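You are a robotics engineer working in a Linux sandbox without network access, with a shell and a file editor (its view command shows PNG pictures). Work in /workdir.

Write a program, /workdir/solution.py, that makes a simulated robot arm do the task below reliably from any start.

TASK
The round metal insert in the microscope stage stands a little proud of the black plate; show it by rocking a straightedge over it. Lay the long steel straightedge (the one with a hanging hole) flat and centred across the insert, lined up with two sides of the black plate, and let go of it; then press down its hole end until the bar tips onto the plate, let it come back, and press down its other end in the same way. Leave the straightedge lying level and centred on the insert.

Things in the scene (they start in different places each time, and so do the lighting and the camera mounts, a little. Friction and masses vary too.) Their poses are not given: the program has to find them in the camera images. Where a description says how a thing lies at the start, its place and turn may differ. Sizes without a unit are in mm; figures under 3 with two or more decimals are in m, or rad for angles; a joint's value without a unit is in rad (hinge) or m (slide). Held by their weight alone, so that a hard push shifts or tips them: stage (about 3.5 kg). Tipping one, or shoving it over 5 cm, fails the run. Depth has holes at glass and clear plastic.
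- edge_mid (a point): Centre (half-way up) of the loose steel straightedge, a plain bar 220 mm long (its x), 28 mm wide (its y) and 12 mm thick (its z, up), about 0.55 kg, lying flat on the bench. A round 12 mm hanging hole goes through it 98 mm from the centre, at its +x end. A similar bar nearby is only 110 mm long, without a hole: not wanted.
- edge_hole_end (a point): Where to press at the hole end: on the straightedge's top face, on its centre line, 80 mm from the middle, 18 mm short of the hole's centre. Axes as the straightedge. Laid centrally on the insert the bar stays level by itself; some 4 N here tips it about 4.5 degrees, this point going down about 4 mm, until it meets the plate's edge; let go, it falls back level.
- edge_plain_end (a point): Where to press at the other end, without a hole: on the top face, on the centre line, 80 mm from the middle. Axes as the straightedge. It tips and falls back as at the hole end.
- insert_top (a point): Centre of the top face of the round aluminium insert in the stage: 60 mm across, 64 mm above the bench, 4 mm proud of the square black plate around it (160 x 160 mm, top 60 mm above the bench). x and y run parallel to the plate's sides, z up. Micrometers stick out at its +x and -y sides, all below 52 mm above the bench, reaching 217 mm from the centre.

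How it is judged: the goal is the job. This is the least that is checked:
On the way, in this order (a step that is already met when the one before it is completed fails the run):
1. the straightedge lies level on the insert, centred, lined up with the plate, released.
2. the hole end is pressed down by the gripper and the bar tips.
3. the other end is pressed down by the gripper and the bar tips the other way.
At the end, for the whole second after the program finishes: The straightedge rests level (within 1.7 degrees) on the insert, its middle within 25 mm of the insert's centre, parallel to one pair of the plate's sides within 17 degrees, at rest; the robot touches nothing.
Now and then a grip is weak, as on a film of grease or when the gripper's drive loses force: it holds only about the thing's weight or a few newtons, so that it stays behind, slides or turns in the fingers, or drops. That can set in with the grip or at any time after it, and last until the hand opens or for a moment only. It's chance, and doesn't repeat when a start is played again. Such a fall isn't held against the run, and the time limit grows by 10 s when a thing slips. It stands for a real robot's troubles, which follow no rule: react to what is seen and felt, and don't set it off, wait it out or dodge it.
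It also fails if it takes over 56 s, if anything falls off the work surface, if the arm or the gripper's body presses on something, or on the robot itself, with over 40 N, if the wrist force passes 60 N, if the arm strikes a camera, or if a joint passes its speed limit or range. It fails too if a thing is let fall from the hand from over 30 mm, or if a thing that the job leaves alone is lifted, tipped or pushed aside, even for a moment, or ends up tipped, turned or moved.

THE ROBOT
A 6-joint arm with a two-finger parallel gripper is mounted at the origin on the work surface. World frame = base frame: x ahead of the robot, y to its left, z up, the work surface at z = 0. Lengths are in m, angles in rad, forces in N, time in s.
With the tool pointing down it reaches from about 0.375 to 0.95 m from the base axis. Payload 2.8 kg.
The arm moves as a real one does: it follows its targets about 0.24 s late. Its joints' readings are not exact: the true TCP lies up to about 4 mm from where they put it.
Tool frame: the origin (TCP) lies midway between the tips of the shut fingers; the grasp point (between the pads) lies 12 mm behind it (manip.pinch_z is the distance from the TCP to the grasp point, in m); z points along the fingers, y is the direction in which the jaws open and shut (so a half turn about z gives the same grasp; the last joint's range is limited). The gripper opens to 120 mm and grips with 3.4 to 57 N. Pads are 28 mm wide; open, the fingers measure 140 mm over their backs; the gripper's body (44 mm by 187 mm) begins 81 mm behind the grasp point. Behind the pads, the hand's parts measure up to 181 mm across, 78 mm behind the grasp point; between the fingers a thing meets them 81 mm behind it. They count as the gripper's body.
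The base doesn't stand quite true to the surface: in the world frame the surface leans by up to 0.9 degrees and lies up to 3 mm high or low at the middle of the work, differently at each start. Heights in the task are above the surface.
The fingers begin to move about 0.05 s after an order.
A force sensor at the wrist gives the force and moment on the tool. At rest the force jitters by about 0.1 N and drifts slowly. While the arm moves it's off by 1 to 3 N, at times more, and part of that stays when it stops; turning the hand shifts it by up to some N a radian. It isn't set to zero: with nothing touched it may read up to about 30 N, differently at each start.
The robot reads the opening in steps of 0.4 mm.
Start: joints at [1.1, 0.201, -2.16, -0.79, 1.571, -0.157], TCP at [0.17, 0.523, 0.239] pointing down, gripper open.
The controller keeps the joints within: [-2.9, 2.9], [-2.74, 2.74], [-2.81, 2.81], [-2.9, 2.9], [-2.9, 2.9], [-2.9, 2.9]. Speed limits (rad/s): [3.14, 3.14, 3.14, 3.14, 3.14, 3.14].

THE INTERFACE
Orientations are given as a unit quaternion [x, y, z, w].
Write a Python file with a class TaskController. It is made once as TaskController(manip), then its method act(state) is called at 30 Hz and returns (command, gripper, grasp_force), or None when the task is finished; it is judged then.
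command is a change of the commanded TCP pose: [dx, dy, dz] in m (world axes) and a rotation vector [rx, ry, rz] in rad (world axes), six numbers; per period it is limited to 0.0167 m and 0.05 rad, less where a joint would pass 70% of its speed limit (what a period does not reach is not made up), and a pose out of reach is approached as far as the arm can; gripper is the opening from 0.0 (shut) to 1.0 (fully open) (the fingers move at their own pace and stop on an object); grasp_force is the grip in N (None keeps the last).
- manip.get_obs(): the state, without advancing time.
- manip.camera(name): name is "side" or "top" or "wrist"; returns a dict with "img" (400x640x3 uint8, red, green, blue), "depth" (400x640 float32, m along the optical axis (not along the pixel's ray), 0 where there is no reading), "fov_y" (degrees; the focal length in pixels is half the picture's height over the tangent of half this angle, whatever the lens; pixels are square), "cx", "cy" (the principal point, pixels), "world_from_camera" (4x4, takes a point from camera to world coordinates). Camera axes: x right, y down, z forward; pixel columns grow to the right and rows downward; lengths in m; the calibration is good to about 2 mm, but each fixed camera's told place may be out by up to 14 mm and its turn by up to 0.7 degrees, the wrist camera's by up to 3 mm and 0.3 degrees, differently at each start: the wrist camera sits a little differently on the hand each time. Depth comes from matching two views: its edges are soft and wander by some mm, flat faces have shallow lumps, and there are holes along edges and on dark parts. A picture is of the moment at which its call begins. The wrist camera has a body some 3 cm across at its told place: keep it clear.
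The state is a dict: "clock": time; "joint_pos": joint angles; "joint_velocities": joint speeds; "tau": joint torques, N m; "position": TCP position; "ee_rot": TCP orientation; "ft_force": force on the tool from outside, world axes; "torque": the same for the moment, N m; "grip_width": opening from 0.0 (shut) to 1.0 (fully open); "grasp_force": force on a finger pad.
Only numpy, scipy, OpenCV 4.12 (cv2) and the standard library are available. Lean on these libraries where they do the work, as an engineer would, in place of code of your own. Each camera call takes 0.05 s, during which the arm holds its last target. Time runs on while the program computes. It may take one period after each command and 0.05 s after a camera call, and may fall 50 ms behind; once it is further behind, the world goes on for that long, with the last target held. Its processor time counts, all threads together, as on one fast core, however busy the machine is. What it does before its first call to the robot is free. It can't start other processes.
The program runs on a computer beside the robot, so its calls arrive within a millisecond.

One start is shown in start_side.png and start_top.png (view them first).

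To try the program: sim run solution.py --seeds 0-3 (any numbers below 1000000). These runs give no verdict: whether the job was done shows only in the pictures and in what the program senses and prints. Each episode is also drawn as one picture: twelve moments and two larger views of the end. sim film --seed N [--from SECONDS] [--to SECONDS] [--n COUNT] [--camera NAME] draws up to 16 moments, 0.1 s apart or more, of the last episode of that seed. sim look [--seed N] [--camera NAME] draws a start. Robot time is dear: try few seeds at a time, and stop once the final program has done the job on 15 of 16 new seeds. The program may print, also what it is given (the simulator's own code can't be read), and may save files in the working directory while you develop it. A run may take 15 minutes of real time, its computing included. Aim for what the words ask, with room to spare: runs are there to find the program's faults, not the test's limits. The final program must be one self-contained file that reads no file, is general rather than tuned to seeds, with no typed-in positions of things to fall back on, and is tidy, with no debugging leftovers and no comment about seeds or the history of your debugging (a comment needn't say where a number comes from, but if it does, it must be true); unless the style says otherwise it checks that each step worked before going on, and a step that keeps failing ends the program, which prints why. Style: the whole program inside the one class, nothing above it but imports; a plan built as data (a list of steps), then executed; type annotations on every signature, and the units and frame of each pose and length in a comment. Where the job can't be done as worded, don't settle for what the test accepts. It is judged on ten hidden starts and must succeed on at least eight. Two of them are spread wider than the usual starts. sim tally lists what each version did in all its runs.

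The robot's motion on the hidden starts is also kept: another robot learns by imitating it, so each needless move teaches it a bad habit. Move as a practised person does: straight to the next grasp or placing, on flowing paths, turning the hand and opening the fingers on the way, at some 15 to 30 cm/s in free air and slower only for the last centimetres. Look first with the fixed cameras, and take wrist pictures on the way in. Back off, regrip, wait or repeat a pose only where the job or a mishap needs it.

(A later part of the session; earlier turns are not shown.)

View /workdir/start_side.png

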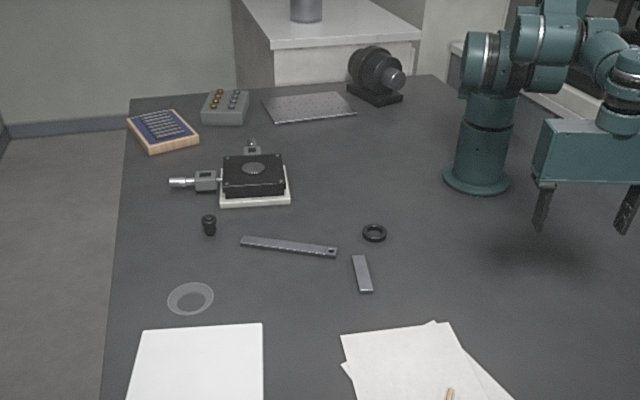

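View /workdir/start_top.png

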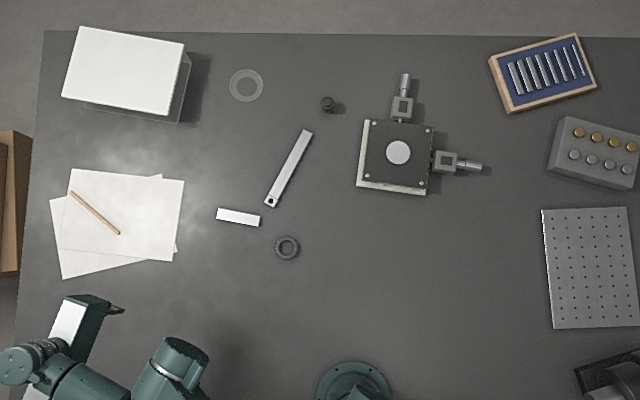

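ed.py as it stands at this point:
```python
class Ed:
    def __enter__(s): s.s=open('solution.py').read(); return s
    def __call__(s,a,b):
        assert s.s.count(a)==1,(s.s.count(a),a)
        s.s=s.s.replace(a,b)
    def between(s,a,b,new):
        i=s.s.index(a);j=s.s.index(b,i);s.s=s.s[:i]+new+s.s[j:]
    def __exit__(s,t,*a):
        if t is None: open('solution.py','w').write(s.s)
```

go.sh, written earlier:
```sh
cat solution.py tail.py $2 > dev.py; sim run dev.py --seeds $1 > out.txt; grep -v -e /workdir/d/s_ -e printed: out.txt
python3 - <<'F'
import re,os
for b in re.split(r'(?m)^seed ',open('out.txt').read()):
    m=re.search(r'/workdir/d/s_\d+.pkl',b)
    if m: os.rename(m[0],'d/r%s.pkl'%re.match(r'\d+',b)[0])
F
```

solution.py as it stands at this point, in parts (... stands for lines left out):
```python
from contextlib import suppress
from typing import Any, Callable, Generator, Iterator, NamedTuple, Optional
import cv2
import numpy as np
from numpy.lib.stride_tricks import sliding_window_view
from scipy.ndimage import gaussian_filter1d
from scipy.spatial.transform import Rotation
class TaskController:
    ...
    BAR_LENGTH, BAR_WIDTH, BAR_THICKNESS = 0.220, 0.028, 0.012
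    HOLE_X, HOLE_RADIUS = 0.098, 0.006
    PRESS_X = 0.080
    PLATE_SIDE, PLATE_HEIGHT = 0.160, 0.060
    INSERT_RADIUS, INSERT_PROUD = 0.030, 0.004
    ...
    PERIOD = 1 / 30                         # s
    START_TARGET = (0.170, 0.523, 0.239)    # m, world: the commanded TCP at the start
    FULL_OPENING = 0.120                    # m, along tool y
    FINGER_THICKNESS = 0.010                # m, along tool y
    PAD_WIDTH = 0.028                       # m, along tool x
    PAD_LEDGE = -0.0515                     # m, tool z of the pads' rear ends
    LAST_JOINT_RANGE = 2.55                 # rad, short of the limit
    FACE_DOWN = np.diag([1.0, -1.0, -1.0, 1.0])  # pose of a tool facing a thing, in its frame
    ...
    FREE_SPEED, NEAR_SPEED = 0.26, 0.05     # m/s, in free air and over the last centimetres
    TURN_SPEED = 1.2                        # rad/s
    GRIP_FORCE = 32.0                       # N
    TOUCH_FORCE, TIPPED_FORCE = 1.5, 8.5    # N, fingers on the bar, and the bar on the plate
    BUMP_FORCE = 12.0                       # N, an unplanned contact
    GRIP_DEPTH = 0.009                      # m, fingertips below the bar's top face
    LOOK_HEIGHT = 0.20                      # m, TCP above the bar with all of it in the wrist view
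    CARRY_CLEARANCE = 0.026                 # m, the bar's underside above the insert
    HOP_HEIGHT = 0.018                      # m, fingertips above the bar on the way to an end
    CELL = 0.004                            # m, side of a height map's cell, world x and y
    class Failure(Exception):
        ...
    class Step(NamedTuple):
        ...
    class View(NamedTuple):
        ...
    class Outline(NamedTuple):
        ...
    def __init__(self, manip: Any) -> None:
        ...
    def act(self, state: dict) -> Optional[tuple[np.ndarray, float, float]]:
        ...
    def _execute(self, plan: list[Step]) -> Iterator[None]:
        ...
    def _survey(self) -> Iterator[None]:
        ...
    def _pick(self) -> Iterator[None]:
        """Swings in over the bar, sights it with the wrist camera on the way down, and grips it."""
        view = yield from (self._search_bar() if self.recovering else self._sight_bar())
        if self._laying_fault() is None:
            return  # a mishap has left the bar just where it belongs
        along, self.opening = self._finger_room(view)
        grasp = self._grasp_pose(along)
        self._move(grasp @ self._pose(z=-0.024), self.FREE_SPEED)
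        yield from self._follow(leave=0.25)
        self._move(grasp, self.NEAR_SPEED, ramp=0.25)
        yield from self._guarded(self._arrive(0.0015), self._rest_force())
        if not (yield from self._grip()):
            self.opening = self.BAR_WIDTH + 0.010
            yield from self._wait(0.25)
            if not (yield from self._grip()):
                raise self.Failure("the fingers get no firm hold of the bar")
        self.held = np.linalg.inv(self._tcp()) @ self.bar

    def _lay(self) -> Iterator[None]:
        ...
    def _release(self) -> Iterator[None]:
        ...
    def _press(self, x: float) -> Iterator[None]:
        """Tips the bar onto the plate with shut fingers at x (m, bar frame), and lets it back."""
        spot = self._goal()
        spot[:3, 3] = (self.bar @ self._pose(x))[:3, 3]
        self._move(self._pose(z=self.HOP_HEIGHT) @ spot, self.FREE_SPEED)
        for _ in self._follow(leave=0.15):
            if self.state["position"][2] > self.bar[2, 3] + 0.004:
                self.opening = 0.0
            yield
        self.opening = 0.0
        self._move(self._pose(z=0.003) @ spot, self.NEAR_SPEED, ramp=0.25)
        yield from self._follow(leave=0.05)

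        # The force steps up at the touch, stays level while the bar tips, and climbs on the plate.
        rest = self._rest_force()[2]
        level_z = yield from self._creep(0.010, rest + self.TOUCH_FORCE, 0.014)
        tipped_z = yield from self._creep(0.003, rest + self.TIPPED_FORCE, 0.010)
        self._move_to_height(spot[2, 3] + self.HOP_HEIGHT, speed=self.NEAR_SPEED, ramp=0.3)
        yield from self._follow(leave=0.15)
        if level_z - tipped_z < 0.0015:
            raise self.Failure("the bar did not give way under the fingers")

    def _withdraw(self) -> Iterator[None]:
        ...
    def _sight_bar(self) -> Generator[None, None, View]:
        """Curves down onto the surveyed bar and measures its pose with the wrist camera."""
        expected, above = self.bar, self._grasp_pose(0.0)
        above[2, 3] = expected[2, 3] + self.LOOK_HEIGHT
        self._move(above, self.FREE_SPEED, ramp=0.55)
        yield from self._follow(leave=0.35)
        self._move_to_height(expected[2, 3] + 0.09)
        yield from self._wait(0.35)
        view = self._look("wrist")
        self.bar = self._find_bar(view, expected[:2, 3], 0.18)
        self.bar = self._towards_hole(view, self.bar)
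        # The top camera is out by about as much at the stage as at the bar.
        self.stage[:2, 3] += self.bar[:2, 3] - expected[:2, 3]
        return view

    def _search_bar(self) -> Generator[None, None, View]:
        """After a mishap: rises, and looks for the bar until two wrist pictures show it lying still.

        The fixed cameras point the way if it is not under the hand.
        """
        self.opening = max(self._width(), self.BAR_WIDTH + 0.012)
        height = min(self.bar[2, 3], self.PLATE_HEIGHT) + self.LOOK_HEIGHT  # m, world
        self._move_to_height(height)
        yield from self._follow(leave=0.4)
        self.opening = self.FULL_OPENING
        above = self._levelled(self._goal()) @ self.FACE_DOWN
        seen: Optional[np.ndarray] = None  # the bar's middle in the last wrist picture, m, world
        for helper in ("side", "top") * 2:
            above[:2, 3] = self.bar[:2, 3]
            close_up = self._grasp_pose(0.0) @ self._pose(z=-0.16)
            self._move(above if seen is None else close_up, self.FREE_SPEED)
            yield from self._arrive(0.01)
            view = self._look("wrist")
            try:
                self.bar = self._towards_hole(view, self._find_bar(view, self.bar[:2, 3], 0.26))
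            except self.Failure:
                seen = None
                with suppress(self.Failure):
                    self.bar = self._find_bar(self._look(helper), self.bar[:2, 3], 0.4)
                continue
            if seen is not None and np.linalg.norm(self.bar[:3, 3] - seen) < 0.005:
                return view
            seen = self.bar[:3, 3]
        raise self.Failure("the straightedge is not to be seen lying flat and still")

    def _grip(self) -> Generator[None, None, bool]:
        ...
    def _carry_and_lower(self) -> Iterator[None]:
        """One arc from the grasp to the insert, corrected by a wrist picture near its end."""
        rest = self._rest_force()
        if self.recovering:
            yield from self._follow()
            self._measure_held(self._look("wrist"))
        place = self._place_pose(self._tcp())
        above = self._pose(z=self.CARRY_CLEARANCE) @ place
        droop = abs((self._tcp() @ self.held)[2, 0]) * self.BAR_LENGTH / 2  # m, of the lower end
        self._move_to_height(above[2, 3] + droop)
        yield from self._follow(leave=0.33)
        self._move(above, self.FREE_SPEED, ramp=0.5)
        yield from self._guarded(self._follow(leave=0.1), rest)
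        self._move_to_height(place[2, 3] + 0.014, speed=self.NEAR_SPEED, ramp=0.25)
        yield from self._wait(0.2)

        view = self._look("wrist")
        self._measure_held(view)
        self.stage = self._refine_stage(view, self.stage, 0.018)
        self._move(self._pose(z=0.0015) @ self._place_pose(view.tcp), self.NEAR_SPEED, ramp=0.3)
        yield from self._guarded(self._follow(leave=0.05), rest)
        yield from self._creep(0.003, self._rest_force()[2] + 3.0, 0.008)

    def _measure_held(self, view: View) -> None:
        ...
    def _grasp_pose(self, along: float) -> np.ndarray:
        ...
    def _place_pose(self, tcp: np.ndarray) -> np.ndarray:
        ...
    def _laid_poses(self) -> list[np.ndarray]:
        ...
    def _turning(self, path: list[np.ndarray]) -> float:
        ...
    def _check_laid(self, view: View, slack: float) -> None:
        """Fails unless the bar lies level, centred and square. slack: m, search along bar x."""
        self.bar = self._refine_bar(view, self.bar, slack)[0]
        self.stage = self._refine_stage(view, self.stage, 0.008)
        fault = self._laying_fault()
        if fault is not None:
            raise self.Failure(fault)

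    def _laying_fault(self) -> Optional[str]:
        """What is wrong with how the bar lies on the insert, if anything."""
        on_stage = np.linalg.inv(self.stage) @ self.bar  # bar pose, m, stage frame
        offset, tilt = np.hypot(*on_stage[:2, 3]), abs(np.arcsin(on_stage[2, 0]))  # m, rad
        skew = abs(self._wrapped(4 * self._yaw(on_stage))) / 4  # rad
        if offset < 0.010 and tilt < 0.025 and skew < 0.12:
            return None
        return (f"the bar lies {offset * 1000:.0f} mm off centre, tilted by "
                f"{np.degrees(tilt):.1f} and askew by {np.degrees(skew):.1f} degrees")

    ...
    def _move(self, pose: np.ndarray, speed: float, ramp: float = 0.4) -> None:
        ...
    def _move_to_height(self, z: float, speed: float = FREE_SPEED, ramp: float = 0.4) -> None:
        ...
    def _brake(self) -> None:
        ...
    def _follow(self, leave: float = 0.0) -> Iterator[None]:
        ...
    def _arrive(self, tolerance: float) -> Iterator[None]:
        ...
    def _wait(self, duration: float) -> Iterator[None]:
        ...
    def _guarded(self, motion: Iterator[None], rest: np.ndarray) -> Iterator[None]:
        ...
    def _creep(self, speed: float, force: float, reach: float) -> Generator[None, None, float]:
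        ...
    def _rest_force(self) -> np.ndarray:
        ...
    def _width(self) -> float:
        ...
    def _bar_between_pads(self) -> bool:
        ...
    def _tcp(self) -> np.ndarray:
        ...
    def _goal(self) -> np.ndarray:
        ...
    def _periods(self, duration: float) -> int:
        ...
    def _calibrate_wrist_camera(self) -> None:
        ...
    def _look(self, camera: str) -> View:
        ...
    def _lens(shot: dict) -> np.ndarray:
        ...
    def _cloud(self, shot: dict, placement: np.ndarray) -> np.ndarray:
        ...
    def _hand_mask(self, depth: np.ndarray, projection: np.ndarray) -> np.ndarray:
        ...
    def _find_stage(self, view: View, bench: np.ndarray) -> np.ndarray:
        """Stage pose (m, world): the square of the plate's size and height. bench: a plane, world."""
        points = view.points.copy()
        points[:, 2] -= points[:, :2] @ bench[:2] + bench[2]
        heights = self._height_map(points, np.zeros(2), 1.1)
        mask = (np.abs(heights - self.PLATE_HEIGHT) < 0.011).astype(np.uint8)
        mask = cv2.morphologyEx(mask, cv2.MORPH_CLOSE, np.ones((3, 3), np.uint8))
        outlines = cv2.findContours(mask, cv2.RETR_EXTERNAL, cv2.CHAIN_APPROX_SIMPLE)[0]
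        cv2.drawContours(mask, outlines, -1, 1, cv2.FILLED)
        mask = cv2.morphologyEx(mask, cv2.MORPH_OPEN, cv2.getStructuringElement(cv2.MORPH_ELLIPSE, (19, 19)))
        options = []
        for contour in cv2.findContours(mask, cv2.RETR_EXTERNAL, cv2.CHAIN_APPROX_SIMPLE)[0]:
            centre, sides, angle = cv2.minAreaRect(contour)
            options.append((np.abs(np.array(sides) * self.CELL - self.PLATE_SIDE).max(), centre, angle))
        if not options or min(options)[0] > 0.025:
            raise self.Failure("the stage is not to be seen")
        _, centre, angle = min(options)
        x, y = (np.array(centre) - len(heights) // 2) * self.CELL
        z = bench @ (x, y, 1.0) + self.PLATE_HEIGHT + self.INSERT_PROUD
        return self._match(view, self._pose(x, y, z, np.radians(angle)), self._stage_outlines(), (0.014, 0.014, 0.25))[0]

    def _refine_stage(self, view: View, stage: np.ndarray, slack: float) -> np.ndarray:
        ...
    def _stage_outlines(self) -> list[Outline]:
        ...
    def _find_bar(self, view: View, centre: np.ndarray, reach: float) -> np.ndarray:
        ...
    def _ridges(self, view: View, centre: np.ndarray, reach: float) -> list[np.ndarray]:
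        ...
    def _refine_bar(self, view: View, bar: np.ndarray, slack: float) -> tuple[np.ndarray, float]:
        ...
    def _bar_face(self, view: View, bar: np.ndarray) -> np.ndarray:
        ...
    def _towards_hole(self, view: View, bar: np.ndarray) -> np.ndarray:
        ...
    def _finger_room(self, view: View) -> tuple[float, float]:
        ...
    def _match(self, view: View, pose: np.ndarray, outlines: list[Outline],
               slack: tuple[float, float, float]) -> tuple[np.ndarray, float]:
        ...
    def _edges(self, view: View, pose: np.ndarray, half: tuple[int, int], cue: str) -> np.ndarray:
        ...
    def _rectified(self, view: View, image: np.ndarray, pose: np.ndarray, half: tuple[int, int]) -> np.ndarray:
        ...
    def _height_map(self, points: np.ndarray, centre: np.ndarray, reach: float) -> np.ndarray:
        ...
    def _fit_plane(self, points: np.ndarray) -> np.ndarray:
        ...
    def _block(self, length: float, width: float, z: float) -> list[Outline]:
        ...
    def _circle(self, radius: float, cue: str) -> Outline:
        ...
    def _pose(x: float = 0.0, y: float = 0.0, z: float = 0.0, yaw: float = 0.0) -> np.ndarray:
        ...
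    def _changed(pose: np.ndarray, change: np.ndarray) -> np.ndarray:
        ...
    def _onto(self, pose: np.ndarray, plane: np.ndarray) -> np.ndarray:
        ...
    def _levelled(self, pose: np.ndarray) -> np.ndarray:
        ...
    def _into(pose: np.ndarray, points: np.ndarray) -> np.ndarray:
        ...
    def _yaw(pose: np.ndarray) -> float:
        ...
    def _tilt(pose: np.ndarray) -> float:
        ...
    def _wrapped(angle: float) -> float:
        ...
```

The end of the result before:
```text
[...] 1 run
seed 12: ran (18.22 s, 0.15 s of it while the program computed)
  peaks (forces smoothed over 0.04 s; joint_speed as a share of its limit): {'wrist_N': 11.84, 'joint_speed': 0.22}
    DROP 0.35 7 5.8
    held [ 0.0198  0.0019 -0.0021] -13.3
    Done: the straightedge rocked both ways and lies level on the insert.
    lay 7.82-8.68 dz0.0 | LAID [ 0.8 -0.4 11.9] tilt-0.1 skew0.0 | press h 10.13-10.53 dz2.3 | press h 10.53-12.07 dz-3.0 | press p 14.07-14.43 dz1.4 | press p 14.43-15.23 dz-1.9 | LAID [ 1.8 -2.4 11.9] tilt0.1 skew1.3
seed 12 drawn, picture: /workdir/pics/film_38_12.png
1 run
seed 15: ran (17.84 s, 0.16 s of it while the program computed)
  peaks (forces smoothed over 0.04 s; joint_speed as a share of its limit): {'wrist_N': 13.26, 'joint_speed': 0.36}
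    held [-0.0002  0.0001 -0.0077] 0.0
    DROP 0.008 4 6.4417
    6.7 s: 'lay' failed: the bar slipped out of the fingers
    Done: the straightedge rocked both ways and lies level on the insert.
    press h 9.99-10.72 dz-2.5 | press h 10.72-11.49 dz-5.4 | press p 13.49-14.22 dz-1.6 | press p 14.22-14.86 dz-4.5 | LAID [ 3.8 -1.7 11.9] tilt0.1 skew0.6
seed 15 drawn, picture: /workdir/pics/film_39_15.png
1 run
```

```bash
cd /workdir; python3 - <<'E'
from ed import Ed
with Ed() as r:
    r("        spot = self._goal()\n","        spot = self._levelled(self._goal()) @ self.FACE_DOWN  # TCP pose on the bar, m, world\n")
    r("        if self._laying_fault() is None:","        if self._laying_fault(0.005) is None:")
    r("self._laying_fault()","self._laying_fault(0.010)")
    r('''_laying_fault(self) -> Optional[str]:
        """What is wrong with how the bar lies on the insert, if anything."""''','''_laying_fault(self, tolerance: float) -> Optional[str]:
        """What is wrong with how the bar lies, if anything. tolerance: m from the insert's centre."""''')
    r("if offset < 0.010 and","if offset < tolerance and")
    r("""            raise self.Failure("the bar did not give way under the fingers")
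""","""            raise self.Failure("the bar did not give way under the fingers")
        print(f"The {'hole' if x > 0 else 'plain'} end went down {(level_z - tipped_z) * 1000:.1f} mm to the plate.")
""")
    r("        grasp = self._grasp_pose(along)\n","        grasp = self._grasp_pose(along)  # TCP pose, m, world\n")
    r("expected, above = self.bar, self._grasp_pose(0.0)\n","expected, above = self.bar, self._grasp_pose(0.0)  # bar and TCP poses, m, world\n")
    r("        above = self._levelled(self._goal()) @ self.FACE_DOWN\n","        above = self._levelled(self._goal()) @ self.FACE_DOWN  # TCP pose, m, world\n")
    r("self._pose(z=-0.16)\n","self._pose(z=-0.16)  # TCP pose, m, world\n")
    r("place = self._place_pose(self._tcp())\n","place = self._place_pose(self._tcp())  # TCP pose, m, world\n")
    r("self.CARRY_CLEARANCE) @ place\n","self.CARRY_CLEARANCE) @ place  # TCP pose, m, world\n")
    r("# m, of the lower end","# m, world z, of the lower end")
    r("self.TOUCH_FORCE, 0.014)\n","self.TOUCH_FORCE, 0.014)  # m, world\n")
    r("self.TIPPED_FORCE, 0.010)\n","self.TIPPED_FORCE, 0.010)  # m, world\n")
    r("""        return self._match(view, self._pose(x, y, z, np.radians(angle)), self._stage""","""        rough = self._pose(x, y, z, np.radians(angle))  # m, world
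        return self._match(view, rough, self._stage""")
E
sed -n 1,345p solution.py; awk 'length>120' solution.py; sim run solution.py --seeds 100-103
```

```text
from contextlib import suppress
from typing import Any, Callable, Generator, Iterator, NamedTuple, Optional

import cv2
import numpy as np
from numpy.lib.stride_tricks import sliding_window_view
from scipy.ndimage import gaussian_filter1d
from scipy.spatial.transform import Rotation


class TaskController:
    """Lays the straightedge across the stage's insert and rocks it to either side.

    Units are m, rad, N and s. A pose is a 4x4 matrix, in the world frame unless said otherwise.
      bar frame:   origin in the middle of the top face, x towards the hole, z up
      stage frame: origin in the middle of the insert's top, x and y along the plate, z up
      tool frame:  origin at the TCP, z along the fingers, y along the jaws' travel
    A step is a generator that yields once per control period.
    """

    # The things: sizes in m, in their own frames.
    BAR_LENGTH, BAR_WIDTH, BAR_THICKNESS = 0.220, 0.028, 0.012
    HOLE_X, HOLE_RADIUS = 0.098, 0.006
    PRESS_X = 0.080
    PLATE_SIDE, PLATE_HEIGHT = 0.160, 0.060
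    INSERT_RADIUS, INSERT_PROUD = 0.030, 0.004

    # The robot.
    PERIOD = 1 / 30                         # s
    START_TARGET = (0.170, 0.523, 0.239)    # m, world: the commanded TCP at the start
    FULL_OPENING = 0.120                    # m, along tool y
    FINGER_THICKNESS = 0.010                # m, along tool y
    PAD_WIDTH = 0.028                       # m, along tool x
    PAD_LEDGE = -0.0515                     # m, tool z of the pads' rear ends
    LAST_JOINT_RANGE = 2.55                 # rad, short of the limit
    FACE_DOWN = np.diag([1.0, -1.0, -1.0, 1.0])  # pose of a tool facing a thing, in its frame

    # How the job is done.
    FREE_SPEED, NEAR_SPEED = 0.26, 0.05     # m/s, in free air and over the last centimetres
    TURN_SPEED = 1.2                        # rad/s
    GRIP_FORCE = 32.0                       # N
    TOUCH_FORCE, TIPPED_FORCE = 1.5, 8.5    # N, fingers on the bar, and the bar on the plate
    BUMP_FORCE = 12.0                       # N, an unplanned contact
    GRIP_DEPTH = 0.009                      # m, fingertips below the bar's top face
    LOOK_HEIGHT = 0.20                      # m, TCP above the bar with all of it in the wrist view
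    CARRY_CLEARANCE = 0.026                 # m, the bar's underside above the insert
    HOP_HEIGHT = 0.018                      # m, fingertips above the bar on the way to an end
    CELL = 0.004                            # m, side of a height map's cell, world x and y

    class Failure(Exception):
        """A step did not do what it should."""

    class Step(NamedTuple):
        name: str
        action: Callable[..., Iterator[None]]
        tries: int
        args: tuple = ()

    class View(NamedTuple):
        grey: np.ndarray        # brightness per pixel
        height: np.ndarray      # world z per pixel, m; -1 without depth
        clear: np.ndarray       # 1 where the hand does not hide the scene
        blind: np.ndarray       # 1 in broad patches without depth, such as glass
        points: np.ndarray      # n x 3, m, world
        projection: np.ndarray  # 3 x 4, from world (m) to pixels
        tcp: np.ndarray         # TCP pose at the moment of the picture, m, world

    class Outline(NamedTuple):
        points: np.ndarray      # n x 2, m, in the thing's frame
        normals: np.ndarray     # n x 2, outward
        z: float                # m, in the thing's frame
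        cue: str                # inside, it is "higher", "brighter" or just of a "different" shade

    def __init__(self, manip: Any) -> None:
        self.manip = manip
        self.state: dict = {}
        self.forces: list[np.ndarray] = []          # latest wrist forces, N, world
        self.target = np.eye(4)                     # commanded TCP pose, m, world
        self.queue = np.zeros((0, 6))               # commands still to send, m and rad, world
        self.opening = self.FULL_OPENING            # m, ordered between the pads
        self.bar = np.eye(4)                        # bar pose, m, world
        self.stage = np.eye(4)                      # stage pose, m, world
        self.held: Optional[np.ndarray] = None      # bar pose, m, tool frame, while gripped
        self.camera_error = 0.0                     # m, tool z, in the wrist camera's told place
        self.recovering = False                     # the running step follows a failure
        self.run = self._execute([
            self.Step("survey", self._survey, 4),
            self.Step("pick", self._pick, 3),
            self.Step("lay", self._lay, 4),
            self.Step("release", self._release, 3),
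            self.Step("press hole end", self._press, 2, (self.PRESS_X,)),
            self.Step("press plain end", self._press, 2, (-self.PRESS_X,)),
            self.Step("withdraw", self._withdraw, 2),
        ])

    def act(self, state: dict) -> Optional[tuple[np.ndarray, float, float]]:
        self.state = state
        self.forces = self.forces[-14:] + [np.asarray(state["ft_force"])]
        try:
            next(self.run)
        except StopIteration:
            return None
        command = self.queue[:1].sum(axis=0)
        self.queue = self.queue[1:]
        self.target = self._changed(self.target, command)
        return command, self.opening / self.FULL_OPENING, self.GRIP_FORCE

    def _execute(self, plan: list[Step]) -> Iterator[None]:
        """Runs the plan; after a failure it resumes at the step that suits where the bar is."""
        self.target = self._pose(*self.START_TARGET, self._yaw(self._tcp())) @ self.FACE_DOWN
        names = [step.name for step in plan]
        failures = dict.fromkeys(names, 0)
        index = 0
        while index < len(plan):
            step = plan[index]
            try:
                yield from step.action(*step.args)
                self.recovering = False
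                index += 1
            except self.Failure as failure:
                print(f"{self.state['clock']:.1f} s: '{step.name}' failed: {failure}")
                failures[step.name] += 1
                self.recovering = True
                self._brake()
                if failures[step.name] == step.tries:
                    print(f"Giving up: '{step.name}' failed {step.tries} times.")
                    yield from self._follow()
                    return
                if step.name != "survey":
                    index = names.index("pick" if self.held is None else "lay")
                yield
        print("Done: the straightedge rocked both ways and lies level on the insert.")

    # ---------------------------------------------------------------- steps

    def _survey(self) -> Iterator[None]:
        """Finds the bar and the stage roughly, with the top camera."""
        self._calibrate_wrist_camera()
        view = self._look("top")
        bench = self._fit_plane(view.points[np.abs(view.points[:, 2]) < 0.04][::20])
        self.stage = self._find_stage(view, bench)
        self.bar = self._find_bar(view, self.stage[:2, 3], 0.8)
        for pose in (self.stage, self.bar):
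            x, y, z = pose[:3, 3]
            pose[:] = self._pose(x, y, z - bench @ (x, y, 1.0), self._yaw(pose))
        yield

    def _pick(self) -> Iterator[None]:
        """Swings in over the bar, sights it with the wrist camera on the way down, and grips it."""
        view = yield from (self._search_bar() if self.recovering else self._sight_bar())
        if self._laying_fault(0.005) is None:
            return  # a mishap has left the bar just where it belongs
        along, self.opening = self._finger_room(view)
        grasp = self._grasp_pose(along)  # TCP pose, m, world
        self._move(grasp @ self._pose(z=-0.024), self.FREE_SPEED)
        yield from self._follow(leave=0.25)
        self._move(grasp, self.NEAR_SPEED, ramp=0.25)
        yield from self._guarded(self._arrive(0.0015), self._rest_force())
        if not (yield from self._grip()):
            self.opening = self.BAR_WIDTH + 0.010
            yield from self._wait(0.25)
            if not (yield from self._grip()):
                raise self.Failure("the fingers get no firm hold of the bar")
        self.held = np.linalg.inv(self._tcp()) @ self.bar

    def _lay(self) -> Iterator[None]:
        """Carries the bar to the insert and sets it down, watching the grip all the way."""
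        if self.held is None:
            return
        for _ in self._carry_and_lower():
            if not self._bar_between_pads():
                self.held = None
                raise self.Failure("the bar slipped out of the fingers")
            if self.state["grasp_force"] > 1.0:
                self.bar = self._tcp() @ self.held
            yield

    def _release(self) -> Iterator[None]:
        """Lets go, and checks how the bar lies while the fingers rise clear of it."""
        if self.held is None:
            return
        self.bar, self.held = self._tcp() @ self.held, None
        self.opening = self.BAR_WIDTH + 0.024
        yield from self._wait(0.15)
        self._move_to_height(self.bar[2, 3] + self.HOP_HEIGHT, ramp=0.3)
        yield from self._follow(leave=0.15)
        if self._bar_between_pads():
            raise self.Failure("the fingers did not open")
        self._check_laid(self._look("wrist"), 0.0)

    def _press(self, x: float) -> Iterator[None]:
        """Tips the bar onto the plate with shut fingers at x (m, bar frame), and lets it back."""
        spot = self._levelled(self._goal()) @ self.FACE_DOWN  # TCP pose on the bar, m, world
        spot[:3, 3] = (self.bar @ self._pose(x))[:3, 3]
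        self._move(self._pose(z=self.HOP_HEIGHT) @ spot, self.FREE_SPEED)
        for _ in self._follow(leave=0.15):
            if self.state["position"][2] > self.bar[2, 3] + 0.004:
                self.opening = 0.0
            yield
        self.opening = 0.0
        self._move(self._pose(z=0.003) @ spot, self.NEAR_SPEED, ramp=0.25)
        yield from self._follow(leave=0.05)

        # The force steps up at the touch, stays level while the bar tips, and climbs on the plate.
        rest = self._rest_force()[2]
        level_z = yield from self._creep(0.010, rest + self.TOUCH_FORCE, 0.014)  # m, world
        tipped_z = yield from self._creep(0.003, rest + self.TIPPED_FORCE, 0.010)  # m, world
        self._move_to_height(spot[2, 3] + self.HOP_HEIGHT, speed=self.NEAR_SPEED, ramp=0.3)
        yield from self._follow(leave=0.15)
        if level_z - tipped_z < 0.0015:
            raise self.Failure("the bar did not give way under the fingers")
        print(f"The {'hole' if x > 0 else 'plain'} end went down {(level_z - tipped_z) * 1000:.1f} mm to the plate.")

    def _withdraw(self) -> Iterator[None]:
        """Lifts the hand away, opening it for a last look at the bar."""
        self.opening = self.FULL_OPENING
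        self._move_to_height(self.bar[2, 3] + 0.09)
        yield from self._arrive(0.003)
        self._check_laid(self._look("wrist"), 0.02)

    # ---------------------------------------------------------------- parts of the steps

    def _sight_bar(self) -> Generator[None, None, View]:
        """Curves down onto the surveyed bar and measures its pose with the wrist camera."""
        expected, above = self.bar, self._grasp_pose(0.0)  # bar and TCP poses, m, world
        above[2, 3] = expected[2, 3] + self.LOOK_HEIGHT
        self._move(above, self.FREE_SPEED, ramp=0.55)
        yield from self._follow(leave=0.35)
        self._move_to_height(expected[2, 3] + 0.09)
        yield from self._wait(0.35)
        view = self._look("wrist")
        self.bar = self._find_bar(view, expected[:2, 3], 0.18)
        self.bar = self._towards_hole(view, self.bar)
        # The top camera is out by about as much at the stage as at the bar.
        self.stage[:2, 3] += self.bar[:2, 3] - expected[:2, 3]
        return view

    def _search_bar(self) -> Generator[None, None, View]:
        """After a mishap: rises, and looks for the bar until two wrist pictures show it lying still.

        The fixed cameras point the way if it is not under the hand.
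        """
        self.opening = max(self._width(), self.BAR_WIDTH + 0.012)
        height = min(self.bar[2, 3], self.PLATE_HEIGHT) + self.LOOK_HEIGHT  # m, world
        self._move_to_height(height)
        yield from self._follow(leave=0.4)
        self.opening = self.FULL_OPENING
        above = self._levelled(self._goal()) @ self.FACE_DOWN  # TCP pose, m, world
        seen: Optional[np.ndarray] = None  # the bar's middle in the last wrist picture, m, world
        for helper in ("side", "top") * 2:
            above[:2, 3] = self.bar[:2, 3]
            close_up = self._grasp_pose(0.0) @ self._pose(z=-0.16)  # TCP pose, m, world
            self._move(above if seen is None else close_up, self.FREE_SPEED)
            yield from self._arrive(0.01)
            view = self._look("wrist")
            try:
                self.bar = self._towards_hole(view, self._find_bar(view, self.bar[:2, 3], 0.26))
            except self.Failure:
                seen = None
                with suppress(self.Failure):
                    self.bar = self._find_bar(self._look(helper), self.bar[:2, 3], 0.4)
                continue
            if seen is not None and np.linalg.norm(self.bar[:3, 3] - seen) < 0.005:
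                return view
            seen = self.bar[:3, 3]
        raise self.Failure("the straightedge is not to be seen lying flat and still")

    def _grip(self) -> Generator[None, None, bool]:
        """Shuts the fingers; tells whether they came to a firm stop at the bar's width."""
        self.opening = 0.0
        for _ in self._wait(0.35):
            yield
            if self._bar_between_pads() and self.state["grasp_force"] > 0.6 * self.GRIP_FORCE:
                return True
        return False

    def _carry_and_lower(self) -> Iterator[None]:
        """One arc from the grasp to the insert, corrected by a wrist picture near its end."""
        rest = self._rest_force()
        if self.recovering:
            yield from self._follow()
            self._measure_held(self._look("wrist"))
        place = self._place_pose(self._tcp())  # TCP pose, m, world
        above = self._pose(z=self.CARRY_CLEARANCE) @ place  # TCP pose, m, world
        droop = abs((self._tcp() @ self.held)[2, 0]) * self.BAR_LENGTH / 2  # m, world z, of the lower end
        self._move_to_height(above[2, 3] + droop)
        yield from self._follow(leave=0.33)
        self._move(above, self.FREE_SPEED, ramp=0.5)
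        yield from self._guarded(self._follow(leave=0.1), rest)
        self._move_to_height(place[2, 3] + 0.014, speed=self.NEAR_SPEED, ramp=0.25)
        yield from self._wait(0.2)

        view = self._look("wrist")
        self._measure_held(view)
        self.stage = self._refine_stage(view, self.stage, 0.018)
        self._move(self._pose(z=0.0015) @ self._place_pose(view.tcp), self.NEAR_SPEED, ramp=0.3)
        yield from self._guarded(self._follow(leave=0.05), rest)
        yield from self._creep(0.003, self._rest_force()[2] + 3.0, 0.008)

    def _measure_held(self, view: View) -> None:
        """Measures how the bar sits in the fingers, in which it may have sunk or turned."""
        self.held = np.linalg.inv(view.tcp) @ self._refine_bar(view, view.tcp @ self.held, 0.0)[0]

    def _grasp_pose(self, along: float) -> np.ndarray:
        """TCP pose (m, world) that grips the bar at x = along (m, bar frame).

        Of the two ways round it takes the one with less turning, on to the stage included.
        """
        bar = self.bar if self._tilt(self.bar) > 0.05 else self._levelled(self.bar)
        tcp, options = self._tcp(), []
        for yaw in (0.0, np.pi):
            grasp = bar @ self._pose(along, 0.0, -self.GRIP_DEPTH, yaw) @ self.FACE_DOWN
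            cost = min(self._turning([tcp, grasp, laid @ self.FACE_DOWN]) for laid in self._laid_poses())
            options.append((cost, yaw, grasp))
        return min(options)[2]

    def _place_pose(self, tcp: np.ndarray) -> np.ndarray:
        """TCP pose (m, world) that lays the held bar on the insert, turning least from tcp."""
        options = [laid @ np.linalg.inv(self.held) for laid in self._laid_poses()]
        return options[int(np.argmin([self._turning([tcp, option]) for option in options]))]

    def _laid_poses(self) -> list[np.ndarray]:
        """The four bar poses (m, world) that are centred on the insert and square to the plate."""
        return [self.stage @ self._pose(z=self.BAR_THICKNESS, yaw=k * np.pi / 2) for k in range(4)]

    def _turning(self, path: list[np.ndarray]) -> float:
        """Turn (rad) along TCP poses (m, world), plus a penalty for overrunning the last joint."""
        joint, cost = self.state["joint_pos"][5], 0.0
        for a, b in zip(path, path[1:]):
            turn = self._wrapped(self._yaw(b) - self._yaw(a))
            swing = self._wrapped(np.arctan2(b[1, 3], b[0, 3]) - np.arctan2(a[1, 3], a[0, 3]))
            joint += swing - turn
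            cost += abs(turn) + 20.0 * max(0.0, abs(joint) - self.LAST_JOINT_RANGE)
        return cost

    def _check_laid(self, view: View, slack: float) -> None:
        """Fails unless the bar lies level, centred and square. slack: m, search along bar x."""
        self.bar = self._refine_bar(view, self.bar, slack)[0]
        self.stage = self._refine_stage(view, self.stage, 0.008)
        fault = self._laying_fault(0.010)
        if fault is not None:
            raise self.Failure(fault)

    def _laying_fault(self, tolerance: float) -> Optional[str]:
        """What is wrong with how the bar lies, if anything. tolerance: m from the insert's centre."""
seed 100: ran (17.99 s, 0.16 s of it while the program computed)
  peaks (forces smoothed over 0.04 s; joint_speed as a share of its limit): {'wrist_N': 12.46, 'joint_speed': 0.29}
  printed:
    The hole end went down 3.1 mm to the plate.
    The plain end went down 3.0 mm to the plate.
    Done: the straightedge rocked both ways and lies level on the insert.
seed 101: ran (17.72 s, 0.18 s of it while the program computed)
  peaks (forces smoothed over 0.04 s; joint_speed as a share of its limit): {'wrist_N': 11.23, 'joint_speed': 0.22}
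  printed:
    The hole end went down 2.9 mm to the plate.
    The plain end went down 3.2 mm to the plate.
    Done: the straightedge rocked both ways and lies level on the insert.
seed 102: ran (17.99 s, 0.19 s of it while the program computed)
  peaks (forces smoothed over 0.04 s; joint_speed as a share of its limit): {'wrist_N': 12.33, 'joint_speed': 0.23}
  printed:
    The hole end went down 3.3 mm to the plate.
    The plain end went down 2.9 mm to the plate.
    Done: the straightedge rocked both ways and lies level on the insert.
seed 103: ran (17.65 s, 0.18 s of it while the program computed)
  peaks (forces smoothed over 0.04 s; joint_speed as a share of its limit): {'wrist_N': 12.7, 'joint_speed': 0.43}
  printed:
    The hole end went down 3.1 mm to the plate.
    The plain end went down 3.3 mm to the plate.
    Done: the straightedge rocked both ways and lies level on the insert.
seed 100 drawn, picture: /workdir/pics/film_43_100.png
seed 101 drawn, picture: /workdir/pics/film_43_101.png
seed 102 drawn, picture: /workdir/pics/film_43_102.png
seed 103 drawn, picture: /workdir/pics/film_43_103.png
4 run
```

```bash
cd /workdir; sim run solution.py --seeds 104-115 | grep -v -e printed: -e drawn; python3 - <<'E'
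import cv2,glob,numpy as np
ims=[cv2.resize(cv2.imread(glob.glob(f'pics/film_*_{s}.png')[0])[675:],(640,240),interpolation=cv2.INTER_AREA) for s in range(100,116)]
ims+=[ims[0]*0]*2
cv2.imwrite('a.png',np.vstack([np.hstack(ims[i:i+3]) for i in range(0,18,3)]))
E
sim film --seed 103 --from 9.6 --to 16.2 --n 12 --camera side | tee f.txt; cp $(grep -o '/workdir/pics/[^ ]*png' f.txt) b.png
```

View /workdir/a.png

View /workdir/b.png

```text
seed 104: ran (16.84 s, 0.17 s of it while the program computed)
  peaks (forces smoothed over 0.04 s; joint_speed as a share of its limit): {'wrist_N': 11.3, 'joint_speed': 0.29}
    The hole end went down 3.2 mm to the plate.
    The plain end went down 3.2 mm to the plate.
    Done: the straightedge rocked both ways and lies level on the insert.
seed 105: ran (17.7 s, 0.2 s of it while the program computed)
  peaks (forces smoothed over 0.04 s; joint_speed as a share of its limit): {'wrist_N': 13.41, 'joint_speed': 0.26}
    The hole end went down 3.2 mm to the plate.
    The plain end went down 3.0 mm to the plate.
    Done: the straightedge rocked both ways and lies level on the insert.
seed 106: ran (17.02 s, 0.19 s of it while the program computed)
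  peaks (forces smoothed over 0.04 s; joint_speed as a share of its limit): {'wrist_N': 12.7, 'joint_speed': 0.26}
    The hole end went down 2.9 mm to the plate.
    The plain end went down 2.8 mm to the plate.
    Done: the straightedge rocked both ways and lies level on the insert.
seed 107: ran (18.04 s, 0.21 s of it while the program computed)
  peaks (forces smoothed over 0.04 s; joint_speed as a share of its limit): {'wrist_N': 13.29, 'joint_speed': 0.21}
    The hole end went down 3.1 mm to the plate.
    The plain end went down 2.9 mm to the plate.
    Done: the straightedge rocked both ways and lies level on the insert.
seed 108: ran (17.12 s, 0.18 s of it while the program computed)
  peaks (forces smoothed over 0.04 s; joint_speed as a share of its limit): {'wrist_N': 11.13, 'joint_speed': 0.33}
    The hole end went down 3.4 mm to the plate.
    The plain end went down 3.3 mm to the plate.
    Done: the straightedge rocked both ways and lies level on the insert.
seed 109: ran (17.69 s, 0.16 s of it while the program computed)
  peaks (forces smoothed over 0.04 s; joint_speed as a share of its limit): {'wrist_N': 10.99, 'joint_speed': 0.35}
    The hole end went down 3.5 mm to the plate.
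    The plain end went down 3.3 mm to the plate.
    Done: the straightedge rocked both ways and lies level on the insert.
seed 110: ran (17.22 s, 0.16 s of it while the program computed)
  peaks (forces smoothed over 0.04 s; joint_speed as a share of its limit): {'wrist_N': 13.12, 'joint_speed': 0.25}
    The hole end went down 3.4 mm to the plate.
    The plain end went down 3.1 mm to the plate.
    Done: the straightedge rocked both ways and lies level on the insert.
seed 111: ran (17.14 s, 0.17 s of it while the program computed)
  peaks (forces smoothed over 0.04 s; joint_speed as a share of its limit): {'wrist_N': 12.54, 'joint_speed': 0.26}
    The hole end went down 3.1 mm to the plate.
    The plain end went down 3.1 mm to the plate.
    Done: the straightedge rocked both ways and lies level on the insert.
seed 112: ran (17.35 s, 0.18 s of it while the program computed)
  peaks (forces smoothed over 0.04 s; joint_speed as a share of its limit): {'wrist_N': 12.95, 'joint_speed': 0.3}
    The hole end went down 3.3 mm to the plate.
    The plain end went down 2.9 mm to the plate.
    Done: the straightedge rocked both ways and lies level on the insert.
seed 113: ran (17.91 s, 0.17 s of it while the program computed)
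  peaks (forces smoothed over 0.04 s; joint_speed as a share of its limit): {'wrist_N': 13.4, 'joint_speed': 0.28}
    The hole end went down 3.3 mm to the plate.
    The plain end went down 2.8 mm to the plate.
    Done: the straightedge rocked both ways and lies level on the insert.
seed 114: ran (17.66 s, 0.19 s of it while the program computed)
  peaks (forces smoothed over 0.04 s; joint_speed as a share of its limit): {'wrist_N': 12.44, 'joint_speed': 0.31}
    The hole end went down 3.4 mm to the plate.
    The plain end went down 3.1 mm to the plate.
    Done: the straightedge rocked both ways and lies level on the insert.
seed 115: ran (17.57 s, 0.17 s of it while the program computed)
  peaks (forces smoothed over 0.04 s; joint_speed as a share of its limit): {'wrist_N': 12.98, 'joint_speed': 0.26}
    The hole end went down 3.3 mm to the plate.
    The plain end went down 2.9 mm to the plate.
    Done: the straightedge rocked both ways and lies level on the insert.
12 run
picture: /workdir/pics/part_0_103.png
```

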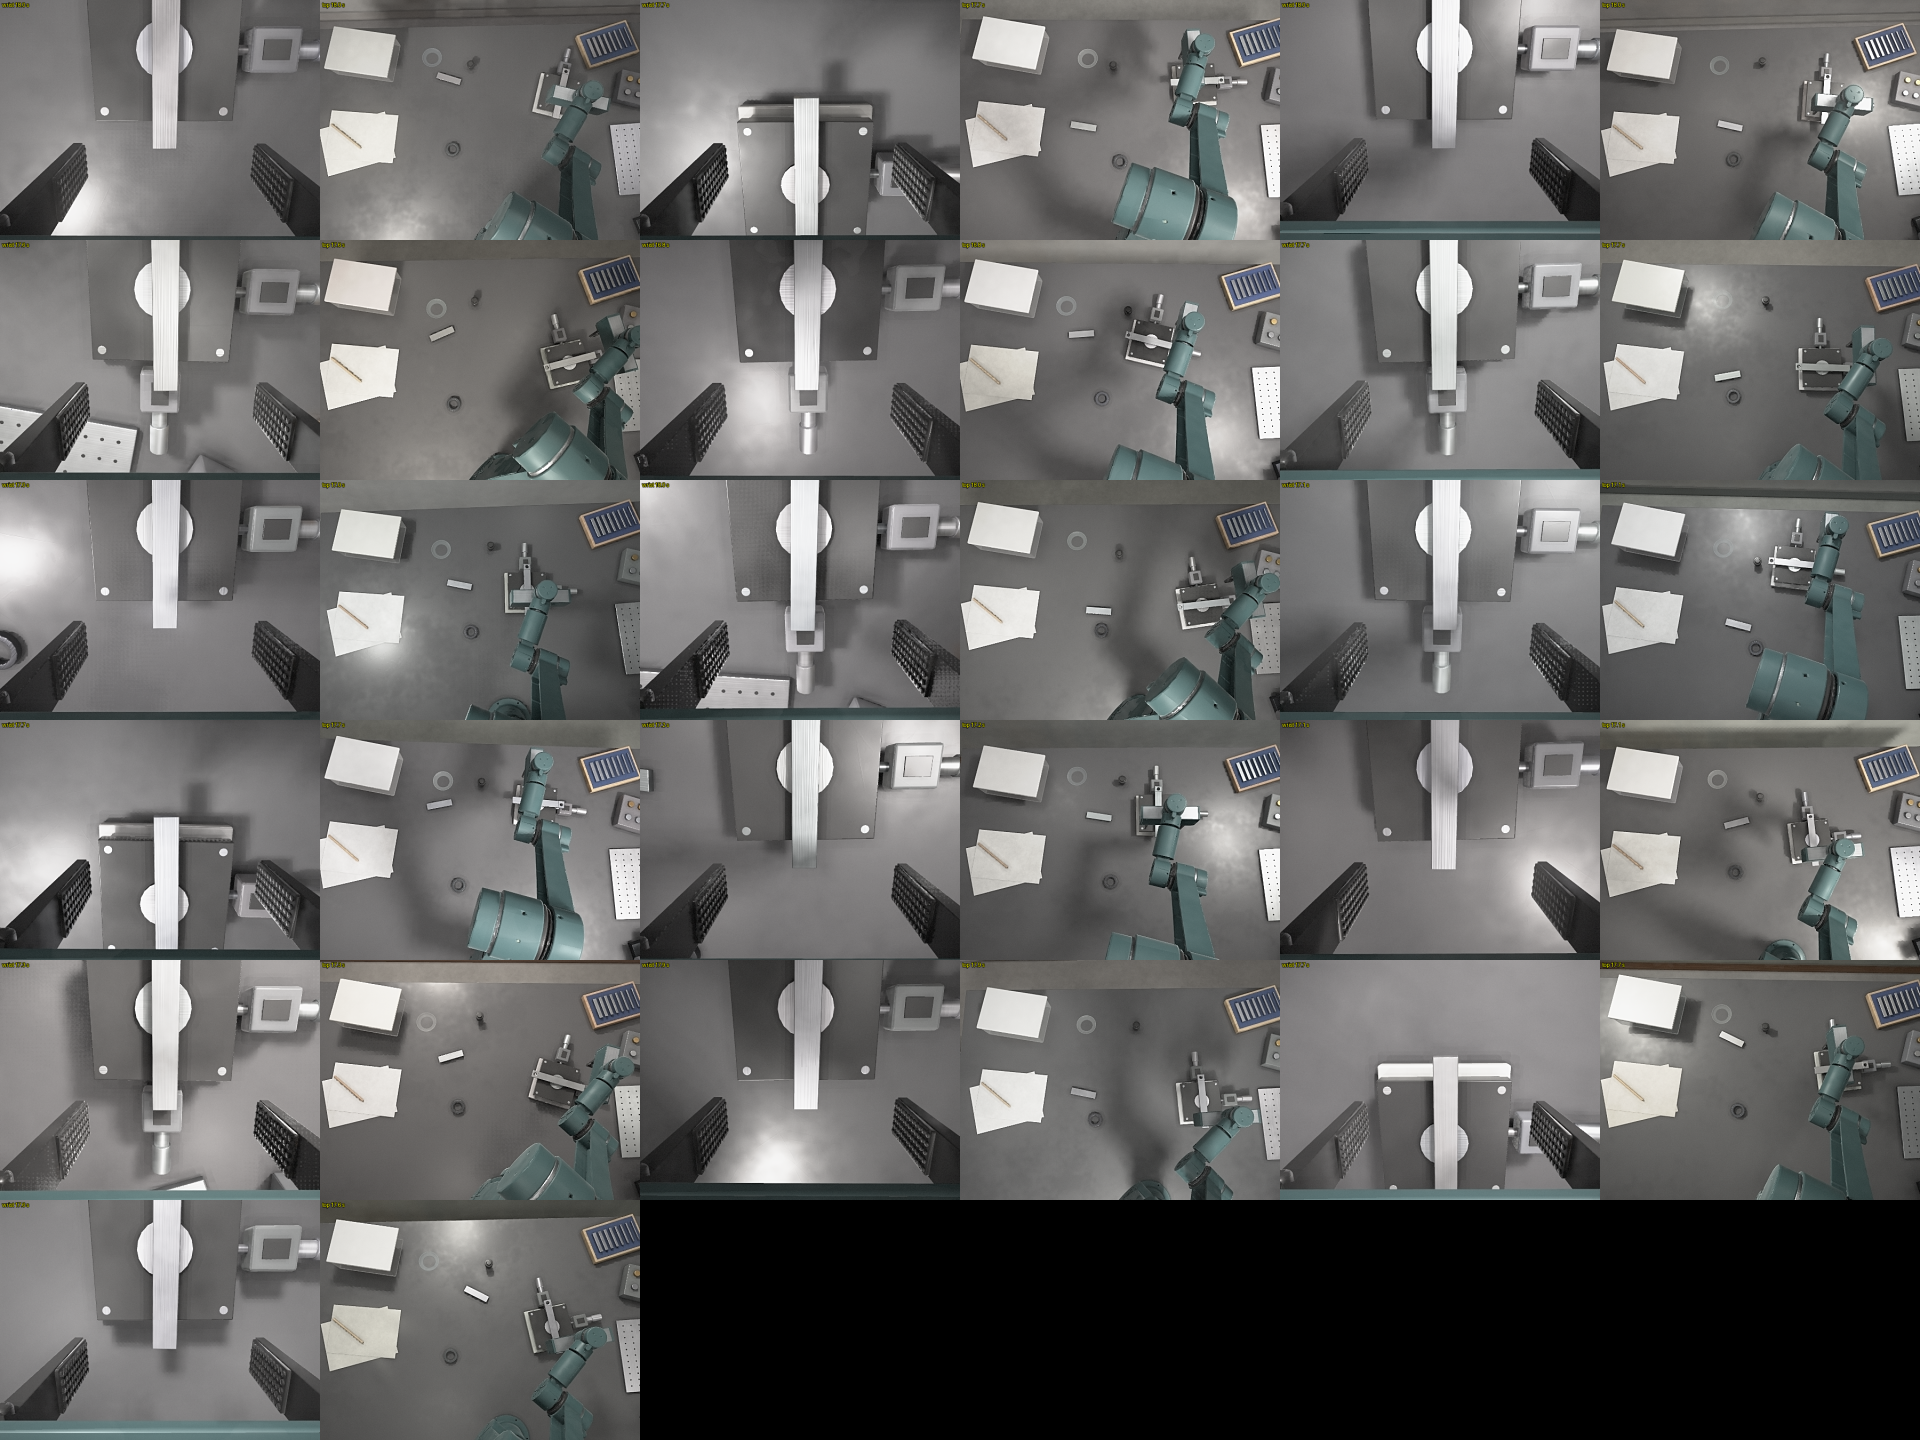

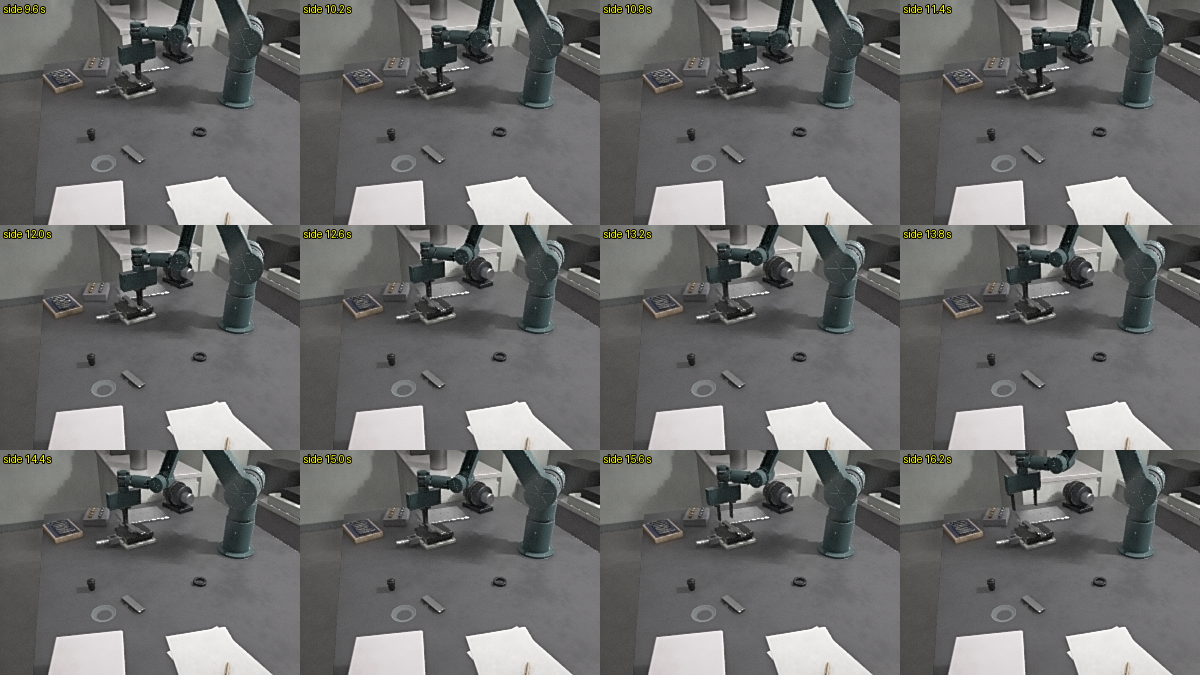

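```bash
cd /workdir; rm -rf d __pycache__ a.png b.png f.txt out.txt go.sh {probe,ident,lib,off,tail,show,log,ed,drop,chk,dev}.py; ls; sim tally | tail -20
```

```text
pics
solution.py
start_side.png
start_top.png
version 1, probe.py: 16 runs, on seeds 0-15; peak wrist force 1 N, highest fall 0 mm, largest shift of a thing to be left alone 0 mm
version 2, ident.py: 1 runs, on seeds 2; peak wrist force 34 N, highest fall 0 mm, largest shift of a thing to be left alone 0 mm
version 3, dev.py: 2 runs, on seeds 0-1; peak wrist force 14 N, highest fall 0 mm, largest shift of a thing to be left alone 0 mm
version 4, dev.py: 5 runs, on seeds 1-5; peak wrist force 20 N, highest fall 0 mm, largest shift of a thing to be left alone 0 mm
version 5, dev.py: 6 runs, on seeds 6-11; peak wrist force 13 N, highest fall 16 mm, largest shift of a thing to be left alone 0 mm
version 6, dev.py: 6 runs, on seeds 0,2,12-15; peak wrist force 13 N, highest fall 50 mm, largest shift of a thing to be left alone 0 mm
version 7, dev.py: 3 runs, on seeds 0,12,15; peak wrist force 14 N, highest fall 10 mm, largest shift of a thing to be left alone 0 mm
version 8, solution.py as it stands: 16 runs, on seeds 100-115; peak wrist force 13 N, highest fall 0 mm, largest shift of a thing to be left alone 0 mm
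```

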